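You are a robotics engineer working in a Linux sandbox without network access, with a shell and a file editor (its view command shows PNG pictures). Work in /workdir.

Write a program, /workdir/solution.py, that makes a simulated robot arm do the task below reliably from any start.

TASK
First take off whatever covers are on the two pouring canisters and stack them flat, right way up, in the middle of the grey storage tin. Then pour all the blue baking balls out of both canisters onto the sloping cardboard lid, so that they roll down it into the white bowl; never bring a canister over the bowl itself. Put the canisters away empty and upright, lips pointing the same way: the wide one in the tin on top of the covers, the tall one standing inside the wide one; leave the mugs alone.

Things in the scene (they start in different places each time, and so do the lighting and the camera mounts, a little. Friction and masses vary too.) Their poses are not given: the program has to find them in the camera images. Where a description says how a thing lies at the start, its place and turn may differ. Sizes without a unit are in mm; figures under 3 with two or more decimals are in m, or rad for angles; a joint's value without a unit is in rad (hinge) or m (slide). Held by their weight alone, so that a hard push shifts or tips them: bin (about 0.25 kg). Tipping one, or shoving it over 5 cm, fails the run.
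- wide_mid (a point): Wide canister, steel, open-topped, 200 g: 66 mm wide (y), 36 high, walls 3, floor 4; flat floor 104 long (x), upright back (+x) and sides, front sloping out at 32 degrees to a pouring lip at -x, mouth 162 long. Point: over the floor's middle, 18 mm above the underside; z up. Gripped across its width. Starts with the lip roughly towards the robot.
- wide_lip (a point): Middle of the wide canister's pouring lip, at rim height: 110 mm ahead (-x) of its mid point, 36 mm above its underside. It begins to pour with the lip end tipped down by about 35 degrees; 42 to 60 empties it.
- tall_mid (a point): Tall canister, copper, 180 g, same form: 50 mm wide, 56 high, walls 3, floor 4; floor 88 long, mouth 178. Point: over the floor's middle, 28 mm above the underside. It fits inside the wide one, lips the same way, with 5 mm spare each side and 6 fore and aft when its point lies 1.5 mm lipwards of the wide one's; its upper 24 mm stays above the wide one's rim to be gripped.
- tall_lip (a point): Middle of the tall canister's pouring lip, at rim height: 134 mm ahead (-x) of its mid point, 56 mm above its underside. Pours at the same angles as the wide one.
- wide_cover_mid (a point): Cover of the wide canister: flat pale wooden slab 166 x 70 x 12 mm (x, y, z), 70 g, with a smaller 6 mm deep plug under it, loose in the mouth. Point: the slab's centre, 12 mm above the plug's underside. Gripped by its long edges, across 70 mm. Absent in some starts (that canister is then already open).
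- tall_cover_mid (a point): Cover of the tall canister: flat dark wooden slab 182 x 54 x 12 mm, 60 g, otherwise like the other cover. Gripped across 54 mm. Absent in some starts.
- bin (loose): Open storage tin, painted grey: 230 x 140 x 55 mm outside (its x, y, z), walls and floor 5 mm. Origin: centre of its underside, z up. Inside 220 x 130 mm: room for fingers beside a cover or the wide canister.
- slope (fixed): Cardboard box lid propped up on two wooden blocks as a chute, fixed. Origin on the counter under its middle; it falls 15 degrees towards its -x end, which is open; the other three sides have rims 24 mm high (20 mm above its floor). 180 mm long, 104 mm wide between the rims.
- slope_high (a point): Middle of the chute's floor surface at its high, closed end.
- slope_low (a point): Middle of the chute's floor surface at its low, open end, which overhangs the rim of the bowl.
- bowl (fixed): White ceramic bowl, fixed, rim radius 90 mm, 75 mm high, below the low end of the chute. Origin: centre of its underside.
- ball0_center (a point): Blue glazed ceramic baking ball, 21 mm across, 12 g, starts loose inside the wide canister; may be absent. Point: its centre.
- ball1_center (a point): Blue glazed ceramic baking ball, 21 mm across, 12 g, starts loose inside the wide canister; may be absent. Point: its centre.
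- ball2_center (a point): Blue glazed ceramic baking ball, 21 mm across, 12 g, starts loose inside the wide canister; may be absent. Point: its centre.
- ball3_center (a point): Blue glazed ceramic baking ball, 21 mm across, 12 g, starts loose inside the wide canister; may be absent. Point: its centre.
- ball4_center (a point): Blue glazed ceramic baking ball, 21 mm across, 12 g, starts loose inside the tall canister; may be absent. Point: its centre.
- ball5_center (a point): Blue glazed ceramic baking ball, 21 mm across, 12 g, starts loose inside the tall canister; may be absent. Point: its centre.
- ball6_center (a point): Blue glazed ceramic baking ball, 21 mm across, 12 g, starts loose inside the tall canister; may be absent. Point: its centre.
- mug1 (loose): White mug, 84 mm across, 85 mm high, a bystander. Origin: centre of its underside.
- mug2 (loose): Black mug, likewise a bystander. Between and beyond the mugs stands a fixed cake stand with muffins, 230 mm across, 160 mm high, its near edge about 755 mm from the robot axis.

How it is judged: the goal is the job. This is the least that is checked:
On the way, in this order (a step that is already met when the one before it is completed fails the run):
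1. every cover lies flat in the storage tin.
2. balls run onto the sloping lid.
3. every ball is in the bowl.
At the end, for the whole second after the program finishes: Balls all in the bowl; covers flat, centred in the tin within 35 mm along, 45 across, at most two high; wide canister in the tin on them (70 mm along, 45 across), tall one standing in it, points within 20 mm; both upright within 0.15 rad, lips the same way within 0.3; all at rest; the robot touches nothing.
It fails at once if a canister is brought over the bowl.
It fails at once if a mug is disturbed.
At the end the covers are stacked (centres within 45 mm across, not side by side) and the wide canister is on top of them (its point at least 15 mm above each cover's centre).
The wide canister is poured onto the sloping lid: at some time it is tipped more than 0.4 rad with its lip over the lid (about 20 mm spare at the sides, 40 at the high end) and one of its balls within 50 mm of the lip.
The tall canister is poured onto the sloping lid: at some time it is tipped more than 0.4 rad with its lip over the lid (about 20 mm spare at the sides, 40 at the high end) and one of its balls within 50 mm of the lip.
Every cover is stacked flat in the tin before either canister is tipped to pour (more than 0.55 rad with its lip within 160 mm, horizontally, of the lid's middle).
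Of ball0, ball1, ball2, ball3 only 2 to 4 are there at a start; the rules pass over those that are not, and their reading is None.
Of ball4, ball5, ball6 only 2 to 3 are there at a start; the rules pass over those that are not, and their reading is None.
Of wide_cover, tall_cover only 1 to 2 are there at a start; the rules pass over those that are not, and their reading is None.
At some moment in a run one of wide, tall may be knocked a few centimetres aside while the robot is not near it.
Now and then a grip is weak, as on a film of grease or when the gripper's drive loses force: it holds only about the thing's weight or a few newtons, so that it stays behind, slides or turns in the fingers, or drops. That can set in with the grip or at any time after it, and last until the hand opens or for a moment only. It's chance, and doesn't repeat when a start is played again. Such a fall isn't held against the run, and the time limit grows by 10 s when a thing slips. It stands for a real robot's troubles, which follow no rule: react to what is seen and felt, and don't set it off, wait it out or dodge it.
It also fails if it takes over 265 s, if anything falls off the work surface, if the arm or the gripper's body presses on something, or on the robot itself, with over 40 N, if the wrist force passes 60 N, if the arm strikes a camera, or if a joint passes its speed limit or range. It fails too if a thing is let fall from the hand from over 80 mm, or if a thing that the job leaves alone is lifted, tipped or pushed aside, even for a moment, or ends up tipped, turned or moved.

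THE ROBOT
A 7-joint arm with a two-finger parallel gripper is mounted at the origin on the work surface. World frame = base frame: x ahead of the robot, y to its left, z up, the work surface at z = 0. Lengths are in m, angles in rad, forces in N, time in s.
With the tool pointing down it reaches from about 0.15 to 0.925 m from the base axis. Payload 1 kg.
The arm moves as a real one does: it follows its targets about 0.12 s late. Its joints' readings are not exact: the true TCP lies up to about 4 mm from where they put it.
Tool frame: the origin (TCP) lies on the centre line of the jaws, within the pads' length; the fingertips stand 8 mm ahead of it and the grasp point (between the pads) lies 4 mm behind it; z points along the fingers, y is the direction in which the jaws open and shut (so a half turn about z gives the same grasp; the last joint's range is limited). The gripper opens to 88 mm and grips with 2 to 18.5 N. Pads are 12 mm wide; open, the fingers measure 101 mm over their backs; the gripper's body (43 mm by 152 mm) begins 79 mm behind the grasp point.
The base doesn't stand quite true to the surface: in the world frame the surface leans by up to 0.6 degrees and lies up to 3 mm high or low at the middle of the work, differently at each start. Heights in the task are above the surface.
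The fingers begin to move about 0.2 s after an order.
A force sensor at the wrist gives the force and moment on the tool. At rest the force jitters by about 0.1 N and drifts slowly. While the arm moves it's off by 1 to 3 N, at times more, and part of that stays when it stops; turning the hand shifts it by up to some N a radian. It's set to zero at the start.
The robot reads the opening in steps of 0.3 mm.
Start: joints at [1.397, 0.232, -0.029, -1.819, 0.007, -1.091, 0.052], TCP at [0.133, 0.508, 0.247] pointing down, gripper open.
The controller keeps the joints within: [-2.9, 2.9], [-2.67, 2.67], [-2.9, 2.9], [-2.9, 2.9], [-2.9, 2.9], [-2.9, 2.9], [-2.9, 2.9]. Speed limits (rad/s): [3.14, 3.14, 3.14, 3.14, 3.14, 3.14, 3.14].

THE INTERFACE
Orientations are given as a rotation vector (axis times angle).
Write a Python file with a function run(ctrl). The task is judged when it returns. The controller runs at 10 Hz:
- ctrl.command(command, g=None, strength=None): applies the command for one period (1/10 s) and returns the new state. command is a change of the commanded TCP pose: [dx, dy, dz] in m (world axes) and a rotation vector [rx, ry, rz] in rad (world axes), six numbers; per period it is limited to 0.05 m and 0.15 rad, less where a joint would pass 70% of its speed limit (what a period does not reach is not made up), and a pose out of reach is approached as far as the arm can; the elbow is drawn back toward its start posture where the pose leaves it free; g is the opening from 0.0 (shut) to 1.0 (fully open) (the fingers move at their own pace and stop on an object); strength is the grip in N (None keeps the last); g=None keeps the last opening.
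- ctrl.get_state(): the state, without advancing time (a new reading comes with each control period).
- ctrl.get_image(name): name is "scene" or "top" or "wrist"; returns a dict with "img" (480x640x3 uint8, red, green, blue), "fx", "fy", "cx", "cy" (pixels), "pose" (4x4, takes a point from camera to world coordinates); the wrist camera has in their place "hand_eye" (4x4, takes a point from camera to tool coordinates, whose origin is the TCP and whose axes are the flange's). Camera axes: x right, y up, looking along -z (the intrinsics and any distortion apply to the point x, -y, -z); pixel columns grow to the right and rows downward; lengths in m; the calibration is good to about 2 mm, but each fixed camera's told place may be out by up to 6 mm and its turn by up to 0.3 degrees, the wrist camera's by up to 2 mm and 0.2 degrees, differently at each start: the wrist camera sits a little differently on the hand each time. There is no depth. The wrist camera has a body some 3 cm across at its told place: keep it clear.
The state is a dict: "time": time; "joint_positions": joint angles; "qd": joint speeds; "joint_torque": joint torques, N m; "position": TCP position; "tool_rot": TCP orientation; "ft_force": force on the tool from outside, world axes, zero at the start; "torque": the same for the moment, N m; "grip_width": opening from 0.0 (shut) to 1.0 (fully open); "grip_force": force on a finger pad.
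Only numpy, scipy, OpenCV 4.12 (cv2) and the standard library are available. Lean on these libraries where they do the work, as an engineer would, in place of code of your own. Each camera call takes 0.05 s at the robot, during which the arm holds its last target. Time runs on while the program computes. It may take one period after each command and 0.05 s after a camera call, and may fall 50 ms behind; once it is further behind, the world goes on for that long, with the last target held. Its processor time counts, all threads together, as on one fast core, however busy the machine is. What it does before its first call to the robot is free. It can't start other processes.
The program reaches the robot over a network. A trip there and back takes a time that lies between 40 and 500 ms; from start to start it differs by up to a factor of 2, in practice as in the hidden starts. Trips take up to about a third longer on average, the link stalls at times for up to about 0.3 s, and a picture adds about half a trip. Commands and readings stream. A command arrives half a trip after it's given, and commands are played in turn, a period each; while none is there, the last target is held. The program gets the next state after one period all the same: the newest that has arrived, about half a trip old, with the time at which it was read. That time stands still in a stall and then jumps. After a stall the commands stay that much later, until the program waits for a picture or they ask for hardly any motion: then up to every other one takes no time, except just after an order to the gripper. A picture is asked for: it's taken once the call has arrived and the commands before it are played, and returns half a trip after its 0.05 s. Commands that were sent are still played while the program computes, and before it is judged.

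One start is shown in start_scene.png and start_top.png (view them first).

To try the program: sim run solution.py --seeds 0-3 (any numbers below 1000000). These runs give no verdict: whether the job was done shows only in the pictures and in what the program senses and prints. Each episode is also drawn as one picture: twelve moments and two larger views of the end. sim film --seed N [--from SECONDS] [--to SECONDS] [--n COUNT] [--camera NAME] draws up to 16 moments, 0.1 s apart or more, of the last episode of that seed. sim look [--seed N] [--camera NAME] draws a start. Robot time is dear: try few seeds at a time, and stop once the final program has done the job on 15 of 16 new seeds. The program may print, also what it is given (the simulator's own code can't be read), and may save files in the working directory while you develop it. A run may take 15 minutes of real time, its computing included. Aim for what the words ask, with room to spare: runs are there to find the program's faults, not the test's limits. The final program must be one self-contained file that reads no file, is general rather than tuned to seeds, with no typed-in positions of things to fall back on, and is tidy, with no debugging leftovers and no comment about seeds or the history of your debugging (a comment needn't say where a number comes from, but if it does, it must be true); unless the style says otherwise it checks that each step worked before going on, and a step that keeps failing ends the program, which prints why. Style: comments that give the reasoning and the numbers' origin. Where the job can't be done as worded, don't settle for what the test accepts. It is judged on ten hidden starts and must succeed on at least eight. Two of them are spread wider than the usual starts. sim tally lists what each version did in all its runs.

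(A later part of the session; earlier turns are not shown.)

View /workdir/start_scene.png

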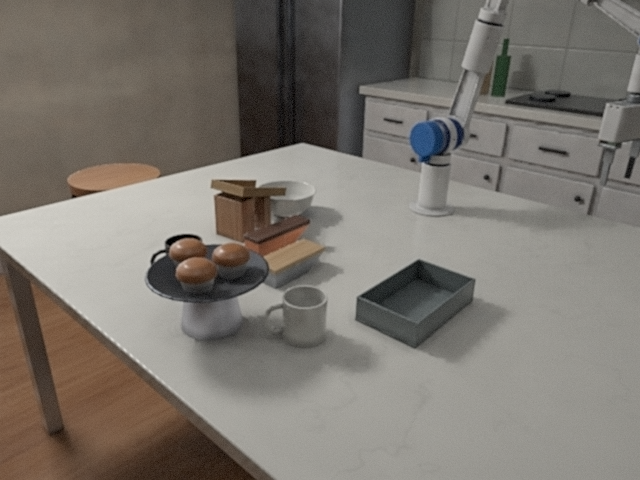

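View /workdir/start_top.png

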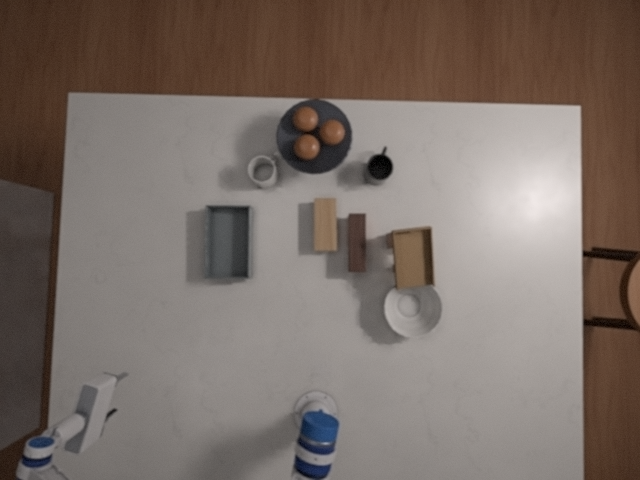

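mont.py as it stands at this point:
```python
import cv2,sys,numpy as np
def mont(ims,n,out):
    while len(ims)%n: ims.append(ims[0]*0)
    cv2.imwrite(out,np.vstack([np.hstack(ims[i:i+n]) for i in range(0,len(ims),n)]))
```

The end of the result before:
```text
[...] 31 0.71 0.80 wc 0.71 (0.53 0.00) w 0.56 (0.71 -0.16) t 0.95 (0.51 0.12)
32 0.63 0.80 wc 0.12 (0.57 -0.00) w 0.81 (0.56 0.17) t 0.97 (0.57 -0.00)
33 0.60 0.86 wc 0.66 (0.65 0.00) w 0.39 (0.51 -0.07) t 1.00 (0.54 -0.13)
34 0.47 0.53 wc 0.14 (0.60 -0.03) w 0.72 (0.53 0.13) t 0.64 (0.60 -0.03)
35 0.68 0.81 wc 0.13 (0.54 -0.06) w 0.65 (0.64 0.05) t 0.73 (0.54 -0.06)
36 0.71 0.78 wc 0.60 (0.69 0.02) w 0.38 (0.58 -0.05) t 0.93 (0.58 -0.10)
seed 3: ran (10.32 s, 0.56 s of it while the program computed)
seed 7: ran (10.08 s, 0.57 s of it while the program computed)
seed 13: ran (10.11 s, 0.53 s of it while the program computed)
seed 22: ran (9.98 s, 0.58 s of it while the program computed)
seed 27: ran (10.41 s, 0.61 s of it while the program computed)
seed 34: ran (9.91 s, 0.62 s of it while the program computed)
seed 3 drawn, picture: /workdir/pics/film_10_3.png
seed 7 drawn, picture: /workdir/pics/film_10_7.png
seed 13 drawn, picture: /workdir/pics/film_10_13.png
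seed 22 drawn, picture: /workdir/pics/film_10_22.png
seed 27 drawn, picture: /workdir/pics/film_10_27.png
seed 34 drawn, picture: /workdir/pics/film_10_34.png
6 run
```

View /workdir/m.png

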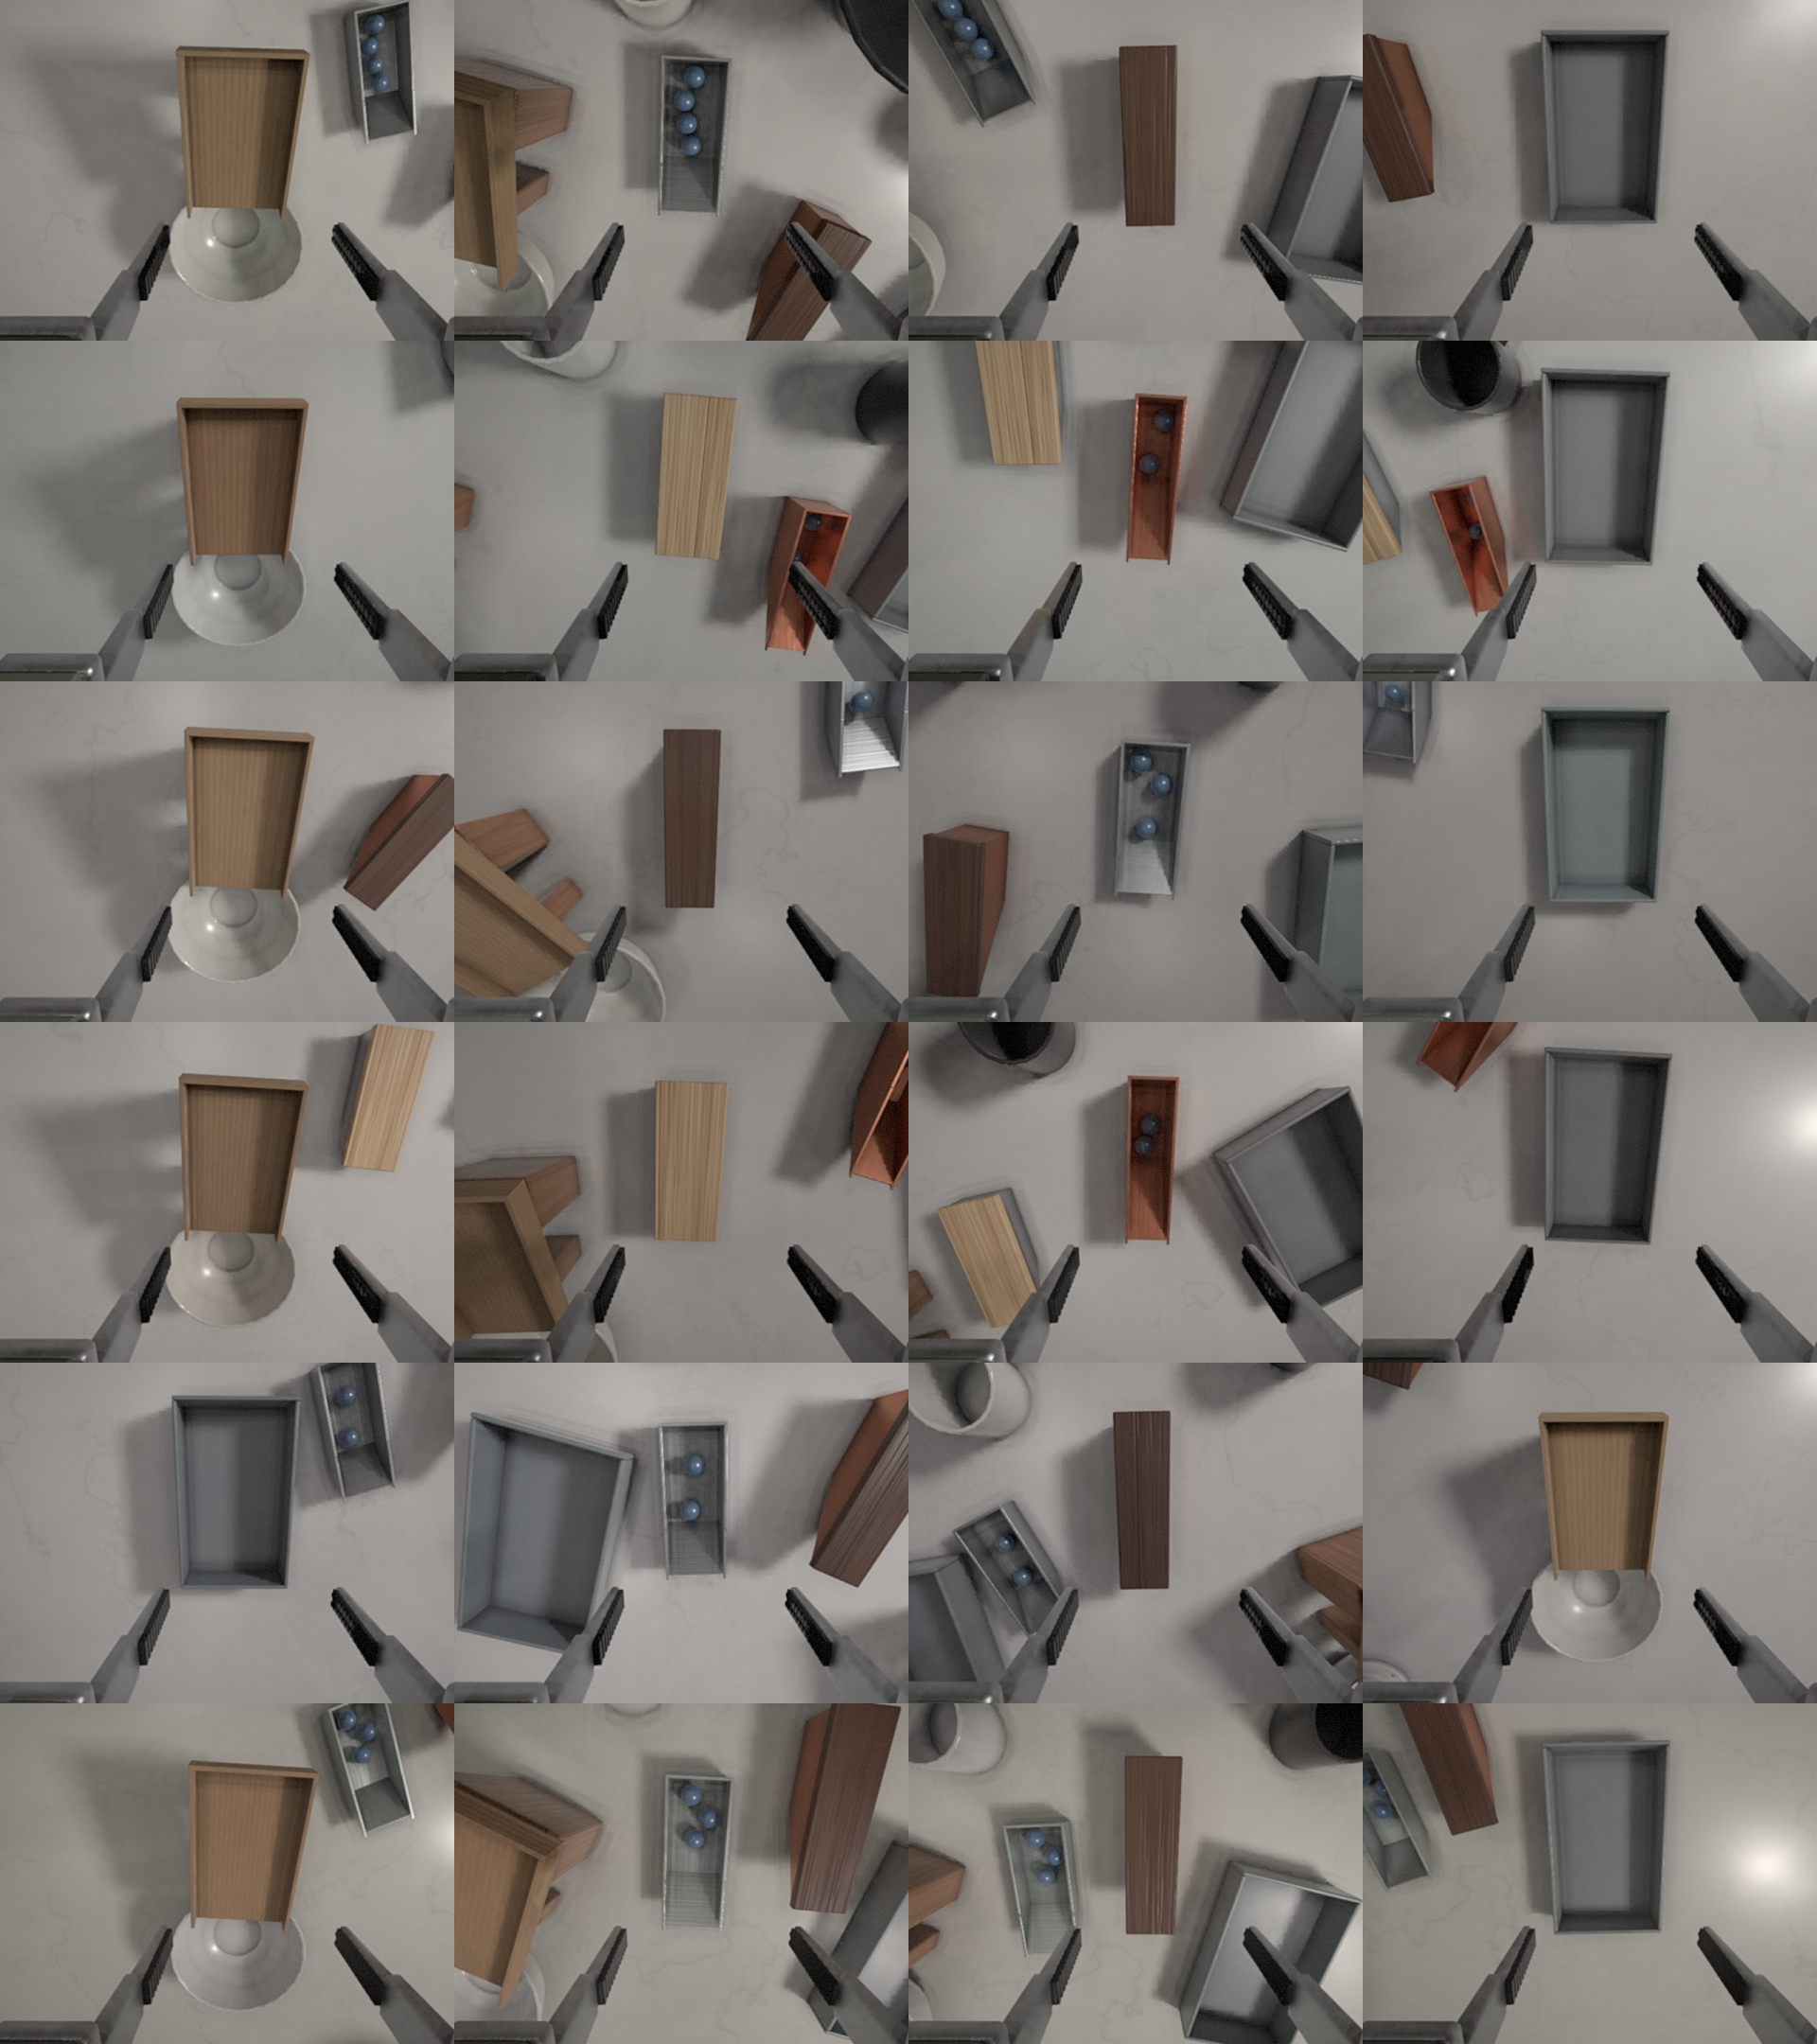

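```bash
cd /workdir; mkdir -p src; cat > src/a_geom.py <<'E'
"""Uncover two canisters, pour their balls down a chute, and nest everything in a tin.

The top camera (3 mm a pixel, told place out by up to 6 mm) only says where to look.
Each thing is measured with the wrist camera just before it is used, by fitting its
known edges to the picture. The hand is then turned as it will be for the grip, so most
of the arm's own error cancels, and a canister that was knocked aside is found again.
While a thing is held, the fingers and the wrist camera are watched for a slip; a step
that went wrong is done again from a fresh look.

Units: m, rad, N, s. Poses are 4x4 matrices. The "hand" frame is the tool frame turned
half about its x, so that its z is up like that of the things it holds; the wrist camera
is on its +x side. Sizes come from the task's description unless a comment says otherwise.
"""
from dataclasses import dataclass

import cv2
import numpy as np
from numpy.linalg import inv, norm
from scipy.optimize import differential_evolution
from scipy.spatial.transform import Rotation


class Retry(Exception):
    """A step went wrong in a way that another attempt may mend."""


class Slip(Retry):
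    """The held thing has left the fingers, or is about to."""


class Abort(Exception):
    """The job cannot go on."""


# ---------------------------------------------------------------- geometry

def pose(xyz=(0, 0, 0), yaw=0.0, tip=0.0):
    """A pose turned by yaw, then tipped so that its -x (lip) end goes down."""
    T = np.eye(4)
    T[:3, :3] = Rotation.from_euler("ZY", [yaw, -tip]).as_matrix()
    T[:3, 3] = xyz
    return T


def apply(T, points):
    return np.asarray(points, float) @ T[:3, :3].T + T[:3, 3]


def yaw_of(T):
    """Heading, read from the y axis, which tipping leaves alone."""
    return np.arctan2(-T[0, 1], T[1, 1])


def tip_of(T):
    return np.arctan2(T[2, 0], T[2, 2])


def lean_of(T):
    return np.arccos(np.clip(T[2, 2], -1, 1))


def wrap(angle, period=2 * np.pi):
    return (angle + period / 2) % period - period / 2


def at_height(T, z):
    T = T.copy()
    T[2, 3] = z
    return T


def raised(T, dz):
    return at_height(T, T[2, 3] + dz)


def level(T):
    return pose(T[:3, 3], yaw_of(T))


def outward(T):
    """T, or T turned half about its z: whichever has +x pointing away from the robot."""
    return T if T[:2, 0] @ T[:2, 3] >= 0 else T @ pose(yaw=np.pi)


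def difference(A, B):
    """Shift and rotation vector, in world axes, that take pose A to pose B."""
    turn = Rotation.from_matrix(B[:3, :3] @ A[:3, :3].T).as_rotvec()
    return np.r_[B[:3, 3] - A[:3, 3], turn]


def advanced(T, step):
    """The inverse of difference(): T moved by a shift and a rotation vector."""
    out = pose(T[:3, 3] + step[:3])
    out[:3, :3] = Rotation.from_rotvec(step[3:]).as_matrix() @ T[:3, :3]
    return out


def rectangle(x0, x1, half_width, z):
    """Corners, in an order that makes the -x side the closing one."""
    return np.array([[x0, half_width, z], [x1, half_width, z],
                     [x1, -half_width, z], [x0, -half_width, z]])


def sides(corners):
    return list(zip(corners, np.roll(corners, -1, axis=0)))


def box_points(low, high, step=0.01):
    axes = [np.linspace(a, b, int((b - a) / step) + 2) for a, b in zip(low, high)]
    return np.stack(np.meshgrid(*axes), -1).reshape(-1, 3)


@dataclass(frozen=True)
class Thing:
    """A thing with a rectangular top. Its origin is on its underside (chute: on its floor)."""
    name: str
    front: float          # x of the top's -x end
    back: float           # x of the top's +x end
    width: float
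    height: float
    colour: str           # a key of View.colours
    wall: float = 0.0     # rim thickness; none on a solid slab
    spout: bool = False   # the rim is open at -x
    grip: tuple = None    # where the TCP goes

    @property
    def top(self):
        return rectangle(self.front, self.back, self.width / 2, self.height)

    @property
    def centre(self):
        return self.top.mean(0)

    @property
    def edges(self):
        """The edges that show from anywhere above: the outline and the rim's inner side."""
        outer = sides(self.top)
        if not self.wall:
            return outer
        front = self.front if self.spout else self.front + self.wall
        inner = rectangle(front, self.back - self.wall, self.width / 2 - self.wall, self.height)
        if not self.spout:
            return outer + sides(inner)
        sill = inner[[3, 0]] * (1, 1, self is not CHUTE)   # the chute ends at floor level
        return outer[:3] + sides(inner)[:3] + [tuple(sill)]


WIDE = Thing("wide canister", -0.110, 0.052, 0.066, 0.036, "grey", 0.003, True, (-0.013, 0, 0.016))
TALL = Thing("tall canister", -0.134, 0.044, 0.050, 0.056, "dark", 0.003, True, (-0.022, 0, 0.044))
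WIDE_COVER = Thing("wide cover", -0.083, 0.083, 0.070, 0.018, "pale", grip=(0, 0, 0.013))
TALL_COVER = Thing("tall cover", -0.091, 0.091, 0.054, 0.018, "dark", grip=(0, 0, 0.013))
TIN = Thing("tin", -0.115, 0.115, 0.140, 0.055, "grey", 0.005)
CHUTE = Thing("chute", -0.090, 0.090, 0.112, 0.020, "warm", 0.004, True)
E
cat > src/b_vis.py <<'E'


# ---------------------------------------------------------------- vision

class View:
    """One picture together with the pose of its camera."""

    def __init__(self, shot, camera):
        K = np.array([[shot["fx"], 0, shot["cx"]], [0, shot["fy"], shot["cy"]], [0, 0, 1]])
        self.camera = camera
        self.focal = shot["fx"]
        self.P = K @ np.diag([1, -1, -1]) @ inv(camera)[:3]
        # In logarithms, contrast does not depend on the light; the 12 calms noise in the dark.
        self.log = np.log(shot["img"].astype(np.float32) + 12)
        self._gradients = {}

    def project(self, points):
        q = apply(self.P, points)
        return q[..., :2] / np.maximum(q[..., 2:], 1e-3)

    def gradients(self, blur):
        if blur not in self._gradients:
            soft = cv2.GaussianBlur(self.log, (0, 0), blur)
            self._gradients[blur] = [cv2.Sobel(soft, -1, *d, scale=blur / 8)
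                                     for d in ((1, 0), (0, 1))]
        return self._gradients[blur]

    def edge_support(self, thing, poses, blur):
        """For each pose, 0..1: how well the picture's edges bear out the thing's edges.

        The gradient across an edge is averaged, with its sign, over pieces about 25 mm
        long, which cancels noise. It saturates, so that many faint edges in the right
        places outvote one strong edge in the wrong place.
        """
        points = np.concatenate([np.linspace(a, b, 5 * round(norm(b - a) / 0.025) + 2)[1:-1]
                                 for a, b in thing.edges])
        q = (self.P @ poses).astype(np.float32) @ np.c_[points, np.ones(len(points))].T.astype(np.float32)
        u, v = (q[:, i] / np.maximum(q[:, 2], 1e-3) for i in (0, 1))
        gu, gv = (cv2.resize(cv2.remap(g, u, v, cv2.INTER_LINEAR), (len(points) // 5, len(poses)),
                             interpolation=cv2.INTER_AREA) for g in self.gradients(blur))
        du, dv = ((w[:, 4::5] - w[:, ::5])[..., None] for w in (u, v))
        across = norm((gu * dv - gv * du) / (np.hypot(du, dv) + 1e-6), axis=2)
        return (across / (across + 0.05)).mean(1)

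    def fit(self, thing, guess, shift, turn, pivot=None):
        """The best pose within +-shift and +-turn (about x, y, z) of a guess, and its support.

        A search on the blurred picture finds the basin; one on the sharp picture, within
        4 mm and 0.04 rad of that, tells the two sides of a rim (some 4 pixels) apart.
        """
        pivot = pose(thing.centre if pivot is None else pivot)
        reach = np.r_[shift, turn]
        free = reach > 0

        def poses(x):
            full = np.zeros((x.shape[1], 6))
            full[:, free] = x.T
            D = np.tile(np.eye(4), (len(full), 1, 1))
            D[:, :3, :3] = Rotation.from_rotvec(full[:, 3:]).as_matrix()
            D[:, :3, 3] = full[:, :3]
            return guess @ pivot @ D @ inv(pivot)

        best, limit = np.zeros(free.sum()), reach[free]
        for blur, span in ((2.0, limit), (0.9, np.repeat([0.004, 0.04], 3)[free])):
            span = np.where(np.flatnonzero(free) == 2, limit, span)
            bounds = np.c_[np.maximum(best - span, -limit), np.minimum(best + span, limit)]
            result = differential_evolution(
                lambda x: -self.edge_support(thing, poses(x), blur), bounds,
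                strategy="randtobest1bin", popsize=30, maxiter=45, tol=0.003, recombination=0.9,
                polish=False, vectorized=True, updating="deferred", rng=np.random.default_rng(0))
            best = result.x
        return poses(best[:, None])[0], -result.fun
E
cat > t1.py <<'E'
exec(open('src/a_geom.py').read()+open('src/b_vis.py').read())
import pickle,glob,time,scipy;from mont import mont
print(scipy.__version__)
ims=[]
for f in sorted(glob.glob('d/q*')):
  pics=pickle.load(open(f,'rb'))[0]
  for n,i,s,(k,T) in pics[2:]:
    H=pose(s['position']);H[:3,:3]=Rotation.from_rotvec(s['tool_rot']).as_matrix()
    v=View(i,H@i['hand_eye']);R=[]
    for th in dict(tin=[TIN],chute=[CHUTE],w=[WIDE,WIDE_COVER],wc=[WIDE,WIDE_COVER],t=[TALL,TALL_COVER])[k]:
        G=at_height(T@pose(-th.centre),{WIDE_COVER:.03,TALL_COVER:.05,CHUTE:.11}.get(th,0))
        if th is CHUTE:G=G@pose(tip=np.radians(15))
        t=time.time();F,sc=v.fit(th,G,(.02,.02,.02 if th is CHUTE else .008),(0,0,.15))
        print(k,th.name,round(sc,2),(difference(G,F)*1000).round(1)[[0,1,2,5]],round(time.time()-t,2));R.append((sc,F,th))
    sc,F,th=max(R,key=lambda r:r[0])
    im=cv2.resize(i['img'][20:320,220:460,::-1],None,fx=2,fy=2,interpolation=cv2.INTER_CUBIC)
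    for a,b in th.edges:
        for p in v.project(apply(F,np.linspace(a,b,9))): cv2.circle(im,tuple(((p-(220,20)+.5)*2-.5).round().astype(int)),1,(0,255,0),-1)
    ims.append(im)
mont(ims[:12],4,'m.png')
E
python3 t1.py
```

View /workdir/m.png

```text
1.16.1
chute chute 0.72 [  3.1   5.9   7.3 -23.5] 0.09
w wide canister 0.78 [  3.4   6.7  -7.2 -37.8] 0.06
w wide cover 0.52 [  7.5  15.7  -6.3 -49.3] 0.05
t tall canister 0.57 [ 8.2  8.  -7.8 28.2] 0.06
t tall cover 0.86 [ 3.2  2.9 -1.3 25. ] 0.03
tin tin 0.67 [-1.1 -0.9 -8.   2.9] 0.06
chute chute 0.74 [-7.8  2.5 -3.9 -3.7] 0.06
wc wide canister 0.45 [  8.8   0.4   3.1 -71.9] 0.06
wc wide cover 0.64 [  4.1   5.4   0.9 -73.8] 0.04
t tall canister 0.78 [  1.5  -5.6  -8.  -64.1] 0.06
t tall cover 0.48 [ -4.9   1.   -8.  -59.7] 0.05
tin tin 0.66 [ -0.    2.2  -7.  -26. ] 0.07
chute chute 0.7 [  1.6  -0.1  -7.6 -44.1] 0.08
t tall canister 0.47 [  5.8   8.7   2.1 -12.7] 0.08
t tall cover 0.85 [ 2.5  6.8 -3.5 -6.9] 0.03
w wide canister 0.64 [  0.6   4.   -3.6 -58.4] 0.05
w wide cover 0.5 [ -2.1  16.7  -6.8 -66.9] 0.04
tin tin 0.64 [ 7.7  0.4 -0.4 -2.5] 0.07
chute chute 0.74 [ -4.2   5.9  -8.5 -51.9] 0.06
wc wide canister 0.5 [  5.7   9.1   2.8 -41.4] 0.08
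wc wide cover 0.6 [  2.2   9.   -2.6 -36.5] 0.04
t tall canister 0.75 [  0.9   0.3  -8.  -31.1] 0.05
t tall cover 0.49 [ -2.5   7.5  -8.  -28. ] 0.04
tin tin 0.69 [  5.    2.3  -5.2 -48.5] 0.05
tin tin 0.65 [-4.5  6.8 -7.2 -7.6] 0.07
w wide canister 0.74 [ 2.   5.2 -7.9 29.2] 0.07
w wide cover 0.47 [12.2 16.3  4.1 28.2] 0.05
t tall canister 0.55 [ 5.8 13.3  0.  27.1] 0.09
t tall cover 0.88 [ 2.   9.4 -4.6 23.2] 0.03
chute chute 0.72 [ 0.3  1.5 -8.6  6.1] 0.06
chute chute 0.64 [ -6.9   0.3   6.6 -52.3] 0.07
w wide canister 0.72 [-10.1  -0.2  -8.  -36.2] 0.07
w wide cover 0.5 [  1.3  10.    3.6 -45.2] 0.04
t tall canister 0.53 [1.2 2.7 3.9 3.2] 0.07
t tall cover 0.82 [-2.2  0.4 -0.7 -5.1] 0.03
tin tin 0.65 [-6.6 -2.4  1.1 22.9] 0.07
```

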